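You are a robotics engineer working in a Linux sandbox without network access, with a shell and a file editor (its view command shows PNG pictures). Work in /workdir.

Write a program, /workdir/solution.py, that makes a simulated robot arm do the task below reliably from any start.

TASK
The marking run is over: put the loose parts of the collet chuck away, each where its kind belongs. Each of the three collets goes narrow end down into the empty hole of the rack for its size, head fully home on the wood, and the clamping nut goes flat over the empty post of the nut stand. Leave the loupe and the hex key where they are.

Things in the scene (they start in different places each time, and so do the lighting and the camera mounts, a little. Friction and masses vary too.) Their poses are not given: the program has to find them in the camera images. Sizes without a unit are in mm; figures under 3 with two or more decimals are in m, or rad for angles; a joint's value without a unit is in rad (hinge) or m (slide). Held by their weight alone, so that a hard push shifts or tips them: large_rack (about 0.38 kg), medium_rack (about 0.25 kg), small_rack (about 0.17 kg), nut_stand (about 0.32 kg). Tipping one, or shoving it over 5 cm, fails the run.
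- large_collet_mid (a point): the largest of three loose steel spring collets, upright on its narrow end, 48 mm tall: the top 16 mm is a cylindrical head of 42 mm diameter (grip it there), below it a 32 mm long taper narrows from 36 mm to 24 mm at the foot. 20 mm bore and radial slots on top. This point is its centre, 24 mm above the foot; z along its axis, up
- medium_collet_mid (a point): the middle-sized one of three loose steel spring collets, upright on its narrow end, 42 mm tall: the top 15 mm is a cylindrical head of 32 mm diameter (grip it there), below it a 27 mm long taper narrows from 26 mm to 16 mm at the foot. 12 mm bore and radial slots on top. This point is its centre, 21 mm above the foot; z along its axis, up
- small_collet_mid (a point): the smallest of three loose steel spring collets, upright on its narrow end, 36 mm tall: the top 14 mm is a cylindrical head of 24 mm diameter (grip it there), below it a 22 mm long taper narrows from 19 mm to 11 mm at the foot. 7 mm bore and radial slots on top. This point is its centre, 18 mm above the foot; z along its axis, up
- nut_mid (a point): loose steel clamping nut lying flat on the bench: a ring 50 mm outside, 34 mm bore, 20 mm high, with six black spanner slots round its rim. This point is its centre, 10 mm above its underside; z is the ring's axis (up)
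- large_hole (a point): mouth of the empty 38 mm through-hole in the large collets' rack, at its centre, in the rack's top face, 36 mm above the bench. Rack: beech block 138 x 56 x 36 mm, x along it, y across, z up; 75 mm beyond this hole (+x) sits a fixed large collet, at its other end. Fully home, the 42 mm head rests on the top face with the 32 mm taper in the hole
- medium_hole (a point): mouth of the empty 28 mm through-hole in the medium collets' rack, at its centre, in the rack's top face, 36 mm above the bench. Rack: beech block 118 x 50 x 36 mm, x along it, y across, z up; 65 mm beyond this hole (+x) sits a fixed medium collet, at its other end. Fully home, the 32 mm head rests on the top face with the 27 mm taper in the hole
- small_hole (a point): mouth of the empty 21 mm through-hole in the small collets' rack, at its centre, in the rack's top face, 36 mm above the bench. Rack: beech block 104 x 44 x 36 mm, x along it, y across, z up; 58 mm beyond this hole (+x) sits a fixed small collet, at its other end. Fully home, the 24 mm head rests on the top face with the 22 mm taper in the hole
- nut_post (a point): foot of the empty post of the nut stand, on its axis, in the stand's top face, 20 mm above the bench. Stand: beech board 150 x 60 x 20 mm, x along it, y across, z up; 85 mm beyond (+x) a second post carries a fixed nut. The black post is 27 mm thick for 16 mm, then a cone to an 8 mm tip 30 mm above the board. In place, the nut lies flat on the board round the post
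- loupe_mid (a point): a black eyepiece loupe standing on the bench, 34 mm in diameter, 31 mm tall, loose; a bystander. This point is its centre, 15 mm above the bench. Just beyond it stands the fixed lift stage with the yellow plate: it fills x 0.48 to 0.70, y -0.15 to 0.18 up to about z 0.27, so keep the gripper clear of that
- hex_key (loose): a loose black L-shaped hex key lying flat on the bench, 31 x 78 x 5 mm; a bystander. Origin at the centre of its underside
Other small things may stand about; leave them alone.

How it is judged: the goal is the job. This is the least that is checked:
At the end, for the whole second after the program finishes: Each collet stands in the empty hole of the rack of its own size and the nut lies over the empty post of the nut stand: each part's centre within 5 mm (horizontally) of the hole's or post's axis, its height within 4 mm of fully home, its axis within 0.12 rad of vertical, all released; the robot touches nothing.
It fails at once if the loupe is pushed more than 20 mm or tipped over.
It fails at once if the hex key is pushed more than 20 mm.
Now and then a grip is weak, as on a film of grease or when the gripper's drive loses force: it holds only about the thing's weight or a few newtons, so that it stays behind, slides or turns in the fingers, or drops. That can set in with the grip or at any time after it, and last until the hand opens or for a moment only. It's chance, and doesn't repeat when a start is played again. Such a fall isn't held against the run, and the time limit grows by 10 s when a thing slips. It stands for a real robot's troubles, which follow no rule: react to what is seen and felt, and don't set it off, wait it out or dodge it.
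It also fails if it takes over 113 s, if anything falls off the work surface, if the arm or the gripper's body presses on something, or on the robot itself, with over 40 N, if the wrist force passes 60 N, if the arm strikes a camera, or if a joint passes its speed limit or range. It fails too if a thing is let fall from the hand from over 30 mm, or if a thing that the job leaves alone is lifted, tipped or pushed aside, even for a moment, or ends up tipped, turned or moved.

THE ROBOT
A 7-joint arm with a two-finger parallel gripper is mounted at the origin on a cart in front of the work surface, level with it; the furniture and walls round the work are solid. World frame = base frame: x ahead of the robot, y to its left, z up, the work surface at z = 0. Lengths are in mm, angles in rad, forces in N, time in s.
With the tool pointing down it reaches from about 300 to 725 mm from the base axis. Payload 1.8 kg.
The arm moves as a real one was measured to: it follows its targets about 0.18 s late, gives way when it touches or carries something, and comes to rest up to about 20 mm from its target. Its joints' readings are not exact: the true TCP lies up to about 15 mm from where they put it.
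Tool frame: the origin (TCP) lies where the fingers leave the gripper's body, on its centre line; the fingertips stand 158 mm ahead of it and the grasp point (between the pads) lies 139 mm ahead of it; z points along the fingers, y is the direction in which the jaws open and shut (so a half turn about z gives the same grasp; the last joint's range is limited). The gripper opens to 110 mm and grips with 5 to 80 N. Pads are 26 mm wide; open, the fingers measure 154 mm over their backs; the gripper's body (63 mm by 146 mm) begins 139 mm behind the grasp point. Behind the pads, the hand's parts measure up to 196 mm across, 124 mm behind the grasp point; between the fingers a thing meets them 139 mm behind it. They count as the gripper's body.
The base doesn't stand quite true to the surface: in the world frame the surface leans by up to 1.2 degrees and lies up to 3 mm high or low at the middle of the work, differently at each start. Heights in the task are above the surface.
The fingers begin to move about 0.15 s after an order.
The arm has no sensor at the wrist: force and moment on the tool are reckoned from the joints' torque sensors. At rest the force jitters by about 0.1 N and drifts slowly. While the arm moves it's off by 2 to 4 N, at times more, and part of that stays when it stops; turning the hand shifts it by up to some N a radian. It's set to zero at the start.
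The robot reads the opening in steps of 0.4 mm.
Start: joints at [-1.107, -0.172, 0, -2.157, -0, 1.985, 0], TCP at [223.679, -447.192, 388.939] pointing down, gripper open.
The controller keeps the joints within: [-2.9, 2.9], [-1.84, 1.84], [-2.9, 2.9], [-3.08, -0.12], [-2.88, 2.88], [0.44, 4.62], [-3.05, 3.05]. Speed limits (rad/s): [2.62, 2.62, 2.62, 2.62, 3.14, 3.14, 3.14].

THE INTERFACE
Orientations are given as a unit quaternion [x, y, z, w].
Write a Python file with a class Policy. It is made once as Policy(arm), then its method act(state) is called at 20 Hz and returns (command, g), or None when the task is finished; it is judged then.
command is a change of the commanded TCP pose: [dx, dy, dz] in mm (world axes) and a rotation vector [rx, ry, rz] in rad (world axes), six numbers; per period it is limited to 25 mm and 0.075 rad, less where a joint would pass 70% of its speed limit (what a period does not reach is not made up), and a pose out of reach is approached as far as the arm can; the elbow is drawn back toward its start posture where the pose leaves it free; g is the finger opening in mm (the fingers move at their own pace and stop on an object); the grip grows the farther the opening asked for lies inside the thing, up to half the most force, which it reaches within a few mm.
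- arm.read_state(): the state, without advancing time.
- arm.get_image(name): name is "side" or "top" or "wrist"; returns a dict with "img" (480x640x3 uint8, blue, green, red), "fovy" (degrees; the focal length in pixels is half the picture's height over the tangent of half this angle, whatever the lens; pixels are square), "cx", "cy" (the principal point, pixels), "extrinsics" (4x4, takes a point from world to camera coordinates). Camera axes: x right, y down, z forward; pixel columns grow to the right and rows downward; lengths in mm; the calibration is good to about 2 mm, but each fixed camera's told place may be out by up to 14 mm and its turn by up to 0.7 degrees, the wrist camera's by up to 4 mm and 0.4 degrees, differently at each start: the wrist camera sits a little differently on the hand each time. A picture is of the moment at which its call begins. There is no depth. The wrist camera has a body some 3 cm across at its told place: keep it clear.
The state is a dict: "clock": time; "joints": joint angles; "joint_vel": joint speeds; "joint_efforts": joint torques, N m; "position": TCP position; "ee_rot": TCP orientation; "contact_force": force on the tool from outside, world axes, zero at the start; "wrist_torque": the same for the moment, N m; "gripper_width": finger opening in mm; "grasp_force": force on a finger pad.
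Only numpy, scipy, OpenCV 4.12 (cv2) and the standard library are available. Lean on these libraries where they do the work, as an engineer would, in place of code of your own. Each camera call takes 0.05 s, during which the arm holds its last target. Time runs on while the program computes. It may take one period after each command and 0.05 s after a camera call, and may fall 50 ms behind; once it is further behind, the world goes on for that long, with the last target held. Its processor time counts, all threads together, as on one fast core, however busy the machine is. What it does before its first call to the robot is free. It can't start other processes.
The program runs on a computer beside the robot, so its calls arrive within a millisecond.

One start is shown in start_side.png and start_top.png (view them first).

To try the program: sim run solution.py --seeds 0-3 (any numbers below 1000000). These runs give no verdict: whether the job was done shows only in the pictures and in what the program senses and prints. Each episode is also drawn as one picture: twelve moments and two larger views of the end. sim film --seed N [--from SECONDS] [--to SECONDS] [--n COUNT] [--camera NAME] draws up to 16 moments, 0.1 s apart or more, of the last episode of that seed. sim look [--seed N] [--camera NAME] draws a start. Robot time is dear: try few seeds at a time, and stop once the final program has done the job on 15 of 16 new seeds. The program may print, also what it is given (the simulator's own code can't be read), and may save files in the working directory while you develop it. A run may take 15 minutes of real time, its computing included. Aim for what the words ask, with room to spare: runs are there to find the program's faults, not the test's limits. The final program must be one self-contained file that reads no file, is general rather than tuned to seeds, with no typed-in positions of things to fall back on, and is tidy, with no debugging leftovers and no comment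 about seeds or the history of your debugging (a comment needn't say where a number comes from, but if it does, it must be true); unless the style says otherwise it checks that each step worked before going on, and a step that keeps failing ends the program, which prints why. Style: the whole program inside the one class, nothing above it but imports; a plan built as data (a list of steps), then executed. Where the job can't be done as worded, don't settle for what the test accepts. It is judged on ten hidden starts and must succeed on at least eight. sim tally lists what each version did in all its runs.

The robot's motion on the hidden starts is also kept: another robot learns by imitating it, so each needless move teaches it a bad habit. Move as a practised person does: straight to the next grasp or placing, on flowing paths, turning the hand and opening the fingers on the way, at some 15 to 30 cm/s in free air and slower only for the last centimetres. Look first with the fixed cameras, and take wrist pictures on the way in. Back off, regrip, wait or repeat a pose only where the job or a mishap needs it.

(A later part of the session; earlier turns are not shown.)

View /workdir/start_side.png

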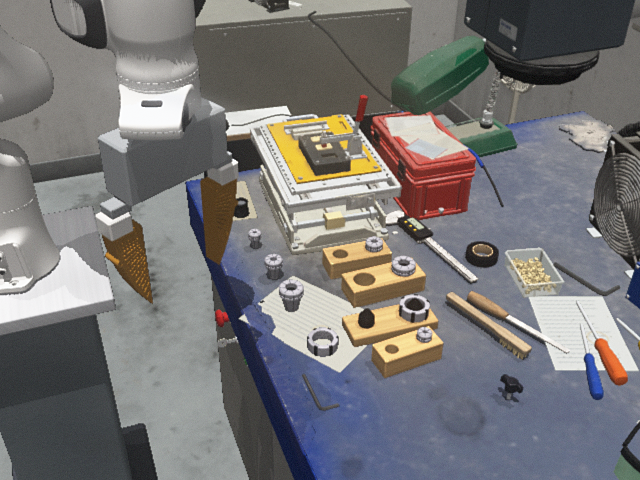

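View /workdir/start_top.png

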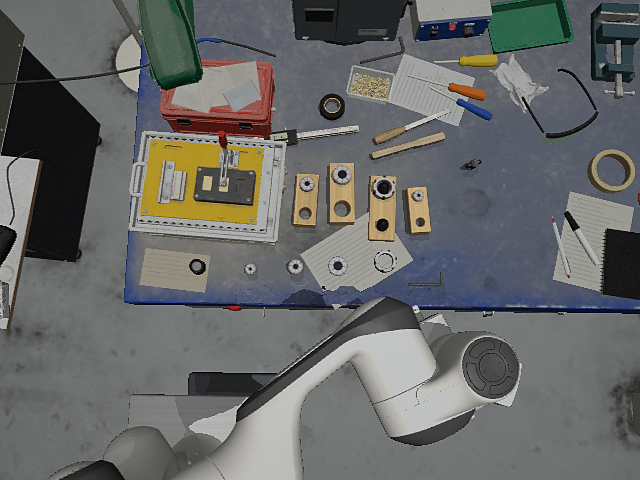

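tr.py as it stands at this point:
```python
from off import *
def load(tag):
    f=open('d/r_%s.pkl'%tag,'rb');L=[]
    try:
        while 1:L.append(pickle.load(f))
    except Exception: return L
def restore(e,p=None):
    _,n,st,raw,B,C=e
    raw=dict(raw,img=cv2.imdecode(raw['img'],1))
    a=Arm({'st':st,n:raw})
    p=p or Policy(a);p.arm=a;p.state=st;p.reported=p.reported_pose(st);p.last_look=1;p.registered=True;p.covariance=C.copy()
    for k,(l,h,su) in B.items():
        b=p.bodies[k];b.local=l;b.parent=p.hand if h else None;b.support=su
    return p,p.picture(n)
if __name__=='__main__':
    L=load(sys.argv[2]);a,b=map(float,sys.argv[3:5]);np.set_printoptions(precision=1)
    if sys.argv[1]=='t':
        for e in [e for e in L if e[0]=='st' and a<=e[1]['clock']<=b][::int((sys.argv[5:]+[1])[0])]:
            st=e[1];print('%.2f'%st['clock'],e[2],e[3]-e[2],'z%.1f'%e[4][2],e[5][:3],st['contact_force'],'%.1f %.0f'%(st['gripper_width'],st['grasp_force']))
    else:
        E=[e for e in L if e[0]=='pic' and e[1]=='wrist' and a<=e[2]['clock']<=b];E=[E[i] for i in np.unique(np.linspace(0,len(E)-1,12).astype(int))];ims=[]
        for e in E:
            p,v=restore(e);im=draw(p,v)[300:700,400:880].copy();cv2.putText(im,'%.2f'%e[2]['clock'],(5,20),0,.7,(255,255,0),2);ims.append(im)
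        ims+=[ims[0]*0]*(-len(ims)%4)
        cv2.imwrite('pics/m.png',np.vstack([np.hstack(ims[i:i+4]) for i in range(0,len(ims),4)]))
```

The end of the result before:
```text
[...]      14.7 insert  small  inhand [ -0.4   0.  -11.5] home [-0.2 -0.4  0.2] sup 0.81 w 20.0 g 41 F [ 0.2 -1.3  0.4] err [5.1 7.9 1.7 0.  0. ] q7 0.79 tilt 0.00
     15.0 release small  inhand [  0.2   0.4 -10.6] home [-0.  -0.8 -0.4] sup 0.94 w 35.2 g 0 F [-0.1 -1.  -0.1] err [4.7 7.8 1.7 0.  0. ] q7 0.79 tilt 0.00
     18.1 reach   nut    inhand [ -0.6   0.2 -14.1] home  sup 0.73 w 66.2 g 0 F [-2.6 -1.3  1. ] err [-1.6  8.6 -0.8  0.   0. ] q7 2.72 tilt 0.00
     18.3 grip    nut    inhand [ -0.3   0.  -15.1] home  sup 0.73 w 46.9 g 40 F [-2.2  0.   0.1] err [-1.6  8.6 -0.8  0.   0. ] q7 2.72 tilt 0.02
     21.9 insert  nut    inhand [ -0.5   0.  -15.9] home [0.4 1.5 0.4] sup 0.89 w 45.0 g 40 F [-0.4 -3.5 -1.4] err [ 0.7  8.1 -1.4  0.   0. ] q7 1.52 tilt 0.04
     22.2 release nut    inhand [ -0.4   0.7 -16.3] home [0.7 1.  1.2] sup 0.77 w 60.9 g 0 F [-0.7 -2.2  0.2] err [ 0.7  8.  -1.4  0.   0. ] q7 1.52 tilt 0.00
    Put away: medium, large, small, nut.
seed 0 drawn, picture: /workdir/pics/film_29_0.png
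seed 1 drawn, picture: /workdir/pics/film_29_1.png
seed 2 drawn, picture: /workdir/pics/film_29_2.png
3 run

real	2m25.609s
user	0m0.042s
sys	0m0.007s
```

View /workdir/pics/film_29_0.png

```bash
cd /workdir; export OPENBLAS_NUM_THREADS=1; python3 tr.py t 36ffc8 17.4 22.3 2; python3 tr.py t 36ffc8 9.9 10.5;  python3 tr.py t 024674 21.3 22.6; python3 tr.py p 36ffc8 18.3 23
```

View /workdir/pics/m.png

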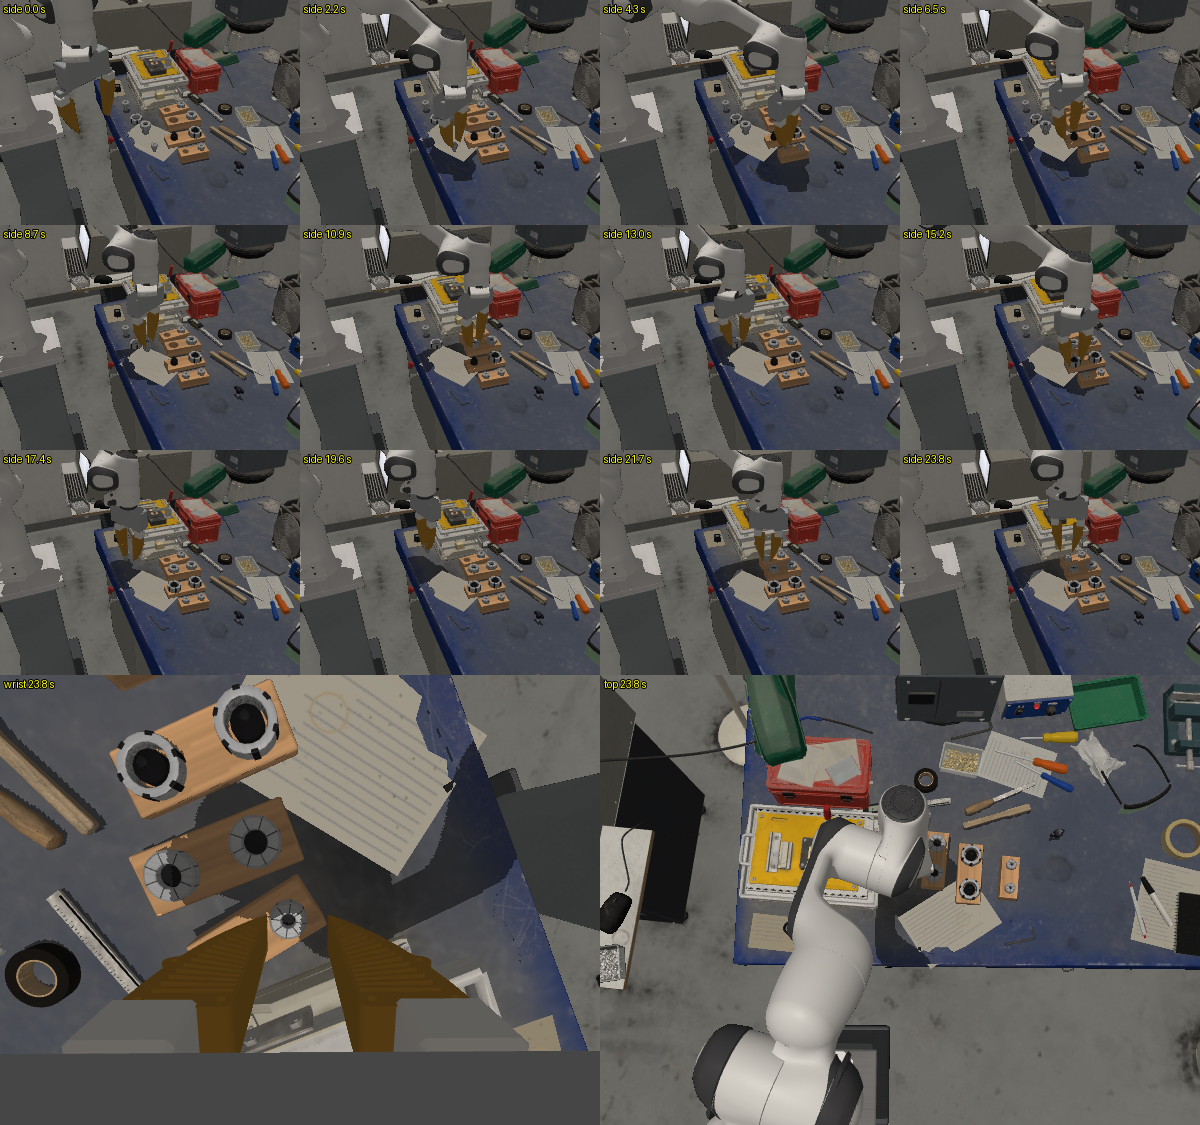

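```text
17.40 [ 428.5 -170.    59.2] [  0.6 -18.5   1.9] z61.0 [3.3 0.1 1.1] [ 4.9 -8.9 -1.8] 48.0 0
17.50 [ 427.9 -156.7   59.2] [ -1.7 -15.6   1.7] z61.1 [3.4 0.  1. ] [  4.9 -10.3  -2.6] 48.0 0
17.65 [ 427.6 -139.    55.6] [ -2.8 -13.5   5.2] z60.3 [ 3.7 -0.1  0.8] [  4.5 -11.   -2.2] 48.0 0
17.75 [ 428.2 -131.    52.3] [-3.4 -9.7  6.4] z58.4 [ 3.9 -0.2  0.7] [ 3.2 -7.9 -0.1] 48.0 0
17.85 [ 428.9 -122.9   48.5] [-3.5 -8.7  6.2] z54.5 [ 4.  -0.5  0.4] [ 4.7 -8.4 -1.5] 48.0 0
18.00 [ 429.3 -120.5   47.9] [-2.6 -2.5  0.6] z47.6 [ 4.  -0.7  0.4] [  5.4 -10.1   0.1] 48.0 0
18.10 [ 429.7 -119.6   47.9] [-2.5 -0.7 -1. ] z45.9 [ 4.  -0.8  0.6] [  5.9 -10.2  -0.2] 48.0 0
18.25 [ 429.9 -119.3   47.4] [-2.2 -0.3 -0.1] z45.4 [ 4.  -0.9  0.8] [  5.1 -10.7  -1.2] 48.0 0
18.35 [ 429.9 -119.3   44.2] [-2.  -0.4  3.5] z45.9 [ 4.  -0.8  0.8] [  5.8 -11.8  -0.8] 48.0 0
18.45 [ 429.9 -119.3   36.4] [-2.4 -0.1  9.9] z44.5 [ 4.  -0.8  0.7] [  5.5 -11.7   0.3] 48.0 0
18.60 [ 429.9 -119.4   33.5] [-1.9  0.5  6. ] z37.2 [ 4.  -0.8  0.5] [  5.6 -11.3  -0.7] 48.0 0
18.70 [ 429.9 -119.4   32.7] [-1.8  0.9  1.6] z31.9 [ 4.  -1.   0.4] [  4.4 -10.3  -2. ] 48.0 0
18.80 [ 429.9 -119.4   32.4] [-1.9  0.9 -0.7] z29.4 [ 4.  -1.1  0.6] [ 4.1 -9.9 -1.9] 48.0 0
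18.90 [ 429.9 -119.4   32.3] [-2.3  0.2 -0.9] z29.2 [ 4.  -1.2  0.7] [  5.4 -10.9  -1.8] 48.0 0
19.00 [ 429.9 -119.4   32.4] [-2.1 -0.4 -0.5] z29.5 [ 4.  -1.1  0.8] [  5.3 -11.5  -2.7] 26.5 41
19.10 [ 429.9 -119.4   34.9] [-2.  -0.1 -2.9] z29.6 [ 4.  -1.1  0.9] [  5.7 -11.2  -2.6] 26.1 40
19.25 [ 429.9 -121.2   53.2] [ -1.1   2.1 -18.3] z32.6 [ 4.  -1.1  0.9] [ 6.  -9.4 -4.8] 26.1 40
19.35 [ 429.9 -125.5   66.6] [ -1.9   4.5 -20. ] z44.3 [ 4.  -1.1  1.1] [  3.5 -10.9  -5.3] 26.1 40
19.45 [ 430.8 -144.1   78.3] [ -2.8  18.1 -15.2] z60.7 [ 4.  -1.   1.1] [ 5.9 -9.3 -2. ] 26.1 40
19.60 [ 432.6 -159.1   80.7] [-3.6 20.   0.9] z79.1 [ 4.  -1.   0.9] [ 5.7 -8.1 -1.5] 26.1 40
19.70 [ 436.9 -177.3   81.5] [-5.8 25.1  3. ] z81.9 [ 4.  -1.   0.9] [ 4.3 -9.6 -0.6] 26.1 40
19.85 [ 451.9 -207.3   81.8] [-13.6  29.2   0.2] z80.8 [ 4.  -1.1  0.8] [ 3.4 -7.9 -2.8] 26.1 40
19.95 [ 465.3 -221.8   81.9] [-17.   22.5  -0.7] z79.5 [ 4.  -1.2  0.8] [ 4.  -8.9 -2.2] 26.1 40
20.05 [ 496.3 -236.2   81.9] [-36.1  18.3  -0.8] z79.2 [ 4.  -1.2  0.8] [ 4.5 -7.2 -1.9] 26.1 40
20.20 [ 515.1 -239.7   81.9] [-27.8   2.9   0.7] z81.1 [ 4.  -1.1  0.8] [ 4.6 -6.7 -2.7] 26.1 40
20.30 [ 533.4 -239.8   81.5] [-23.6  -1.9   1.7] z81.4 [ 4.  -1.   0.8] [ 5.4 -5.8 -0.8] 26.1 40
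20.45 [ 556.7 -237.    76.3] [-18.3  -2.3   4.9] z78.3 [ 3.9 -1.   0.7] [ 5.6 -4.3 -3. ] 26.1 40
20.55 [ 564.9 -235.7   74.6] [-10.7  -1.1   2.8] z74.3 [ 3.8 -1.   0.7] [ 7.7 -4.7 -2.5] 26.1 40
20.65 [ 569.8 -234.8   73.9] [-6.5 -0.3 -0.7] z70.1 [ 3.7 -1.2  1. ] [ 6.7 -3.9 -3.6] 26.1 40
20.80 [ 570.7 -234.7   73.4] [-1.6 -0.9 -1.9] z67.8 [ 3.7 -1.2  1.4] [ 4.2 -3.5 -1.7] 26.1 40
20.90 [ 570.8 -234.7   70.4] [-0.6 -1.4  2. ] z68.6 [ 3.7 -1.   1.6] [ 3.9 -4.  -1.2] 26.1 40
21.05 [ 570.9 -234.7   62.5] [-1.8 -0.8  7.3] z66.2 [ 3.9 -0.8  1.6] [ 3.6 -4.  -1.3] 26.1 40
21.15 [ 570.9 -234.7   57.6] [-2.  -0.3  7.3] z61.3 [ 4.  -0.8  1.5] [ 4.6 -4.  -1. ] 26.1 40
21.25 [ 570.9 -234.8   48.8] [-1.7  0.2 10.2] z55.4 [ 4.  -0.8  1.5] [ 4.6 -3.7 -0.1] 26.1 40
21.40 [ 570.9 -234.7   44.3] [-1.1  0.4  5.3] z45.8 [ 4.  -0.9  1.6] [ 5.5 -3.3 -0.9] 26.1 40
21.50 [ 571.  -234.7   42.2] [-0.9  0.6  1.5] z39.9 [ 4.  -0.9  1.9] [ 5.1 -2.4 -3.2] 26.1 40
21.60 [ 571.  -234.7   41.5] [-0.7  0.5  0.1] z37.8 [ 4.  -1.   2.1] [ 3.8 -2.6  0.9] 26.1 42
21.70 [ 571.  -234.7   41.2] [-0.3  0.3  1.3] z38.7 [ 4.  -1.1  2. ] [ 4.6 -2.9 -2.6] 26.1 41
21.85 [ 571.  -234.7   41.2] [-0.1  0.1  1.4] z39.0 [ 4.  -1.1  1.8] [ 4.6 -2.4 -0.9] 42.7 1
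21.95 [ 571.  -234.7   43.6] [-0.2  0.  -0.9] z39.0 [ 4.  -1.1  1.6] [ 4.3 -2.5 -0.8] 43.8 1
22.05 [ 571.  -234.7   52.4] [ 0.1 -0.1 -9. ] z39.8 [ 4.  -1.1  1.6] [ 4.5 -2.6 -2.4] 43.8 0
22.15 [ 571.  -234.7   66.6] [  0.8  -0.5 -17.6] z45.4 [ 4.  -1.1  1.6] [ 5.2 -3.3 -3.6] 43.8 0
22.25 [ 571.  -234.7   79.8] [  0.9  -1.1 -17.7] z58.5 [ 3.9 -1.   1.6] [ 3.5 -3.3 -2.6] 43.8 0
9.90 [ 567.7 -306.3   51.5] [-1.4  1.2  9.2] z57.7 [ 2.3 -1.4  2.3] [-1.3 -0.2 -0.5] 37.8 26
10.00 [ 567.8 -306.2   49. ] [-1.6  0.9  5.6] z51.5 [ 2.4 -1.4  2.4] [-2.  -1.3 -1.8] 37.8 26
10.05 [ 567.8 -306.1   46.5] [-1.4  0.5  5.2] z48.6 [ 2.4 -1.4  2.5] [-2.2  1.2 -2. ] 37.8 26
10.10 [ 567.8 -306.1   44.5] [-1.2  0.2  4.3] z45.8 [ 2.5 -1.5  2.6] [-0.8  1.5 -0.7] 37.8 26
10.15 [ 567.9 -306.    43.2] [-0.9  0.1  3.1] z43.2 [ 2.6 -1.5  2.7] [ 0.3  1.6 -1.1] 37.8 26
10.20 [ 567.9 -306.    42. ] [-0.6  0.   2.1] z41.0 [ 2.7 -1.5  3. ] [-0.9  0.4 -3. ] 37.8 26
10.30 [ 567.9 -306.    41.7] [0.1 0.  0. ] z38.7 [ 2.6 -1.5  3.1] [-0.1 -0.5 -0.8] 37.8 26
10.35 [ 567.9 -306.    41.5] [0.3 0.1 0.3] z38.8 [ 2.6 -1.5  3.1] [-0.4 -0.5 -0.5] 37.8 26
10.40 [ 567.9 -306.    41.4] [0.3 0.1 0.4] z38.8 [ 2.6 -1.5  3.1] [-0.4 -0.1 -0.6] 37.8 26
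10.45 [ 567.9 -306.    41.4] [0.3 0.1 0.5] z38.8 [ 2.6 -1.5  3.1] [-0.4  0.  -0.8] 37.8 26
10.50 [ 568.  -306.    41.4] [0.3 0.1 0.6] z38.8 [ 2.5 -1.5  3.1] [-0.1  0.1  0.6] 46.1 0
21.32 [ 536.7 -399.3   72.1] [-7.   6.2  3.2] z75.7 [3.1 0.6 0.2] [-7.2  3.3  0.2] 28.4 40
21.38 [ 538.2 -400.9   71.4] [-5.1  4.5  2.5] z74.2 [3.1 0.7 0.2] [-7.5  2.7 -0.2] 28.4 40
21.43 [ 539.3 -402.1   71. ] [-3.3  3.   1.3] z72.5 [3.  0.8 0.2] [-6.9  2.8 -0.2] 28.4 40
21.48 [ 540.4 -403.4   70.6] [-2.7  2.4  0.1] z71.0 [3.  0.9 0.4] [-8.3  3.5  0.1] 28.4 40
21.57 [ 540.7 -403.7   70. ] [-1.4  0.9 -1.5] z68.6 [3.  1.  0.6] [-6.3  3.8  0. ] 28.4 40
21.62 [ 540.9 -403.9   68.7] [-1.5  1.  -0.8] z68.0 [3.  1.  0.7] [-7.   3.3 -0.6] 28.4 40
21.68 [ 541.  -404.    66.8] [-1.6  1.1  1. ] z67.9 [3.1 0.9 0.9] [-7.3  3.5  0.3] 28.4 40
21.73 [ 541.  -404.    64.6] [-1.6  1.3  3.1] z67.9 [3.2 0.9 1. ] [-7.5  3.7  0.2] 28.4 40
21.77 [ 541.1 -404.1   58.7] [-1.7  1.6  8.5] z67.4 [3.3 0.7 1.1] [-6.1  3.8  0.6] 28.4 40
21.88 [ 541.1 -404.1   56.2] [-1.4  1.8  8. ] z64.5 [3.4 0.6 1. ] [-7.  4.  1.] 28.4 40
21.93 [ 541.1 -404.1   53.8] [-0.9  1.6  8. ] z62.0 [3.5 0.5 1. ] [-9.   3.2  0.1] 28.4 40
21.98 [ 541.1 -404.1   51.2] [-0.6  1.4  7.6] z59.0 [3.5 0.4 0.9] [-9.   2.4 -2.4] 28.4 40
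22.02 [ 541.1 -404.2   48.6] [-0.4  1.1  7.1] z55.8 [3.5 0.4 0.9] [-6.8  2.9 -1.6] 28.4 40
22.07 [ 541.1 -404.3   42.4] [-0.2  0.8 10. ] z52.5 [3.5 0.3 0.9] [-6.   3.5 -0.7] 28.4 40
22.18 [ 541.1 -404.3   40.3] [-0.1  0.4  5.4] z45.8 [3.6 0.3 1. ] [-7.6  3.7 -0.9] 28.4 40
22.23 [ 541.1 -404.3   38.9] [-0.1  0.3  3.4] z42.4 [3.6 0.3 1.2] [-7.   2.7 -0.5] 28.4 40
22.27 [ 541.2 -404.3   38.3] [-0.1  0.2  1. ] z39.5 [3.6 0.3 1.3] [-7.9  3.5  8.3] 28.4 46
22.32 [ 541.2 -404.3   38.3] [ 0.2 -0.   1.4] z39.7 [3.5 0.3 1.3] [-9.   4.2  5.3] 28.4 44
22.38 [ 541.2 -404.3   38.3] [ 0.8 -0.4  2.6] z41.0 [3.5 0.3 1.2] [-7.1  3.2  0.5] 28.4 40
22.43 [ 541.2 -404.3   38.3] [ 1.1 -0.5  3.2] z41.6 [3.4 0.3 0.9] [-7.4  3.3 -0.1] 28.4 40
22.48 [ 541.2 -404.3   38.3] [ 1.3 -0.5  3.2] z41.7 [3.3 0.4 0.7] [-7.3  3.4  0.9] 36.3 0
22.57 [ 541.2 -404.3   38.5] [ 1.4 -0.   2.2] z40.6 [3.2 0.4 0.5] [-7.6  4.   1.5] 43.1 0
```

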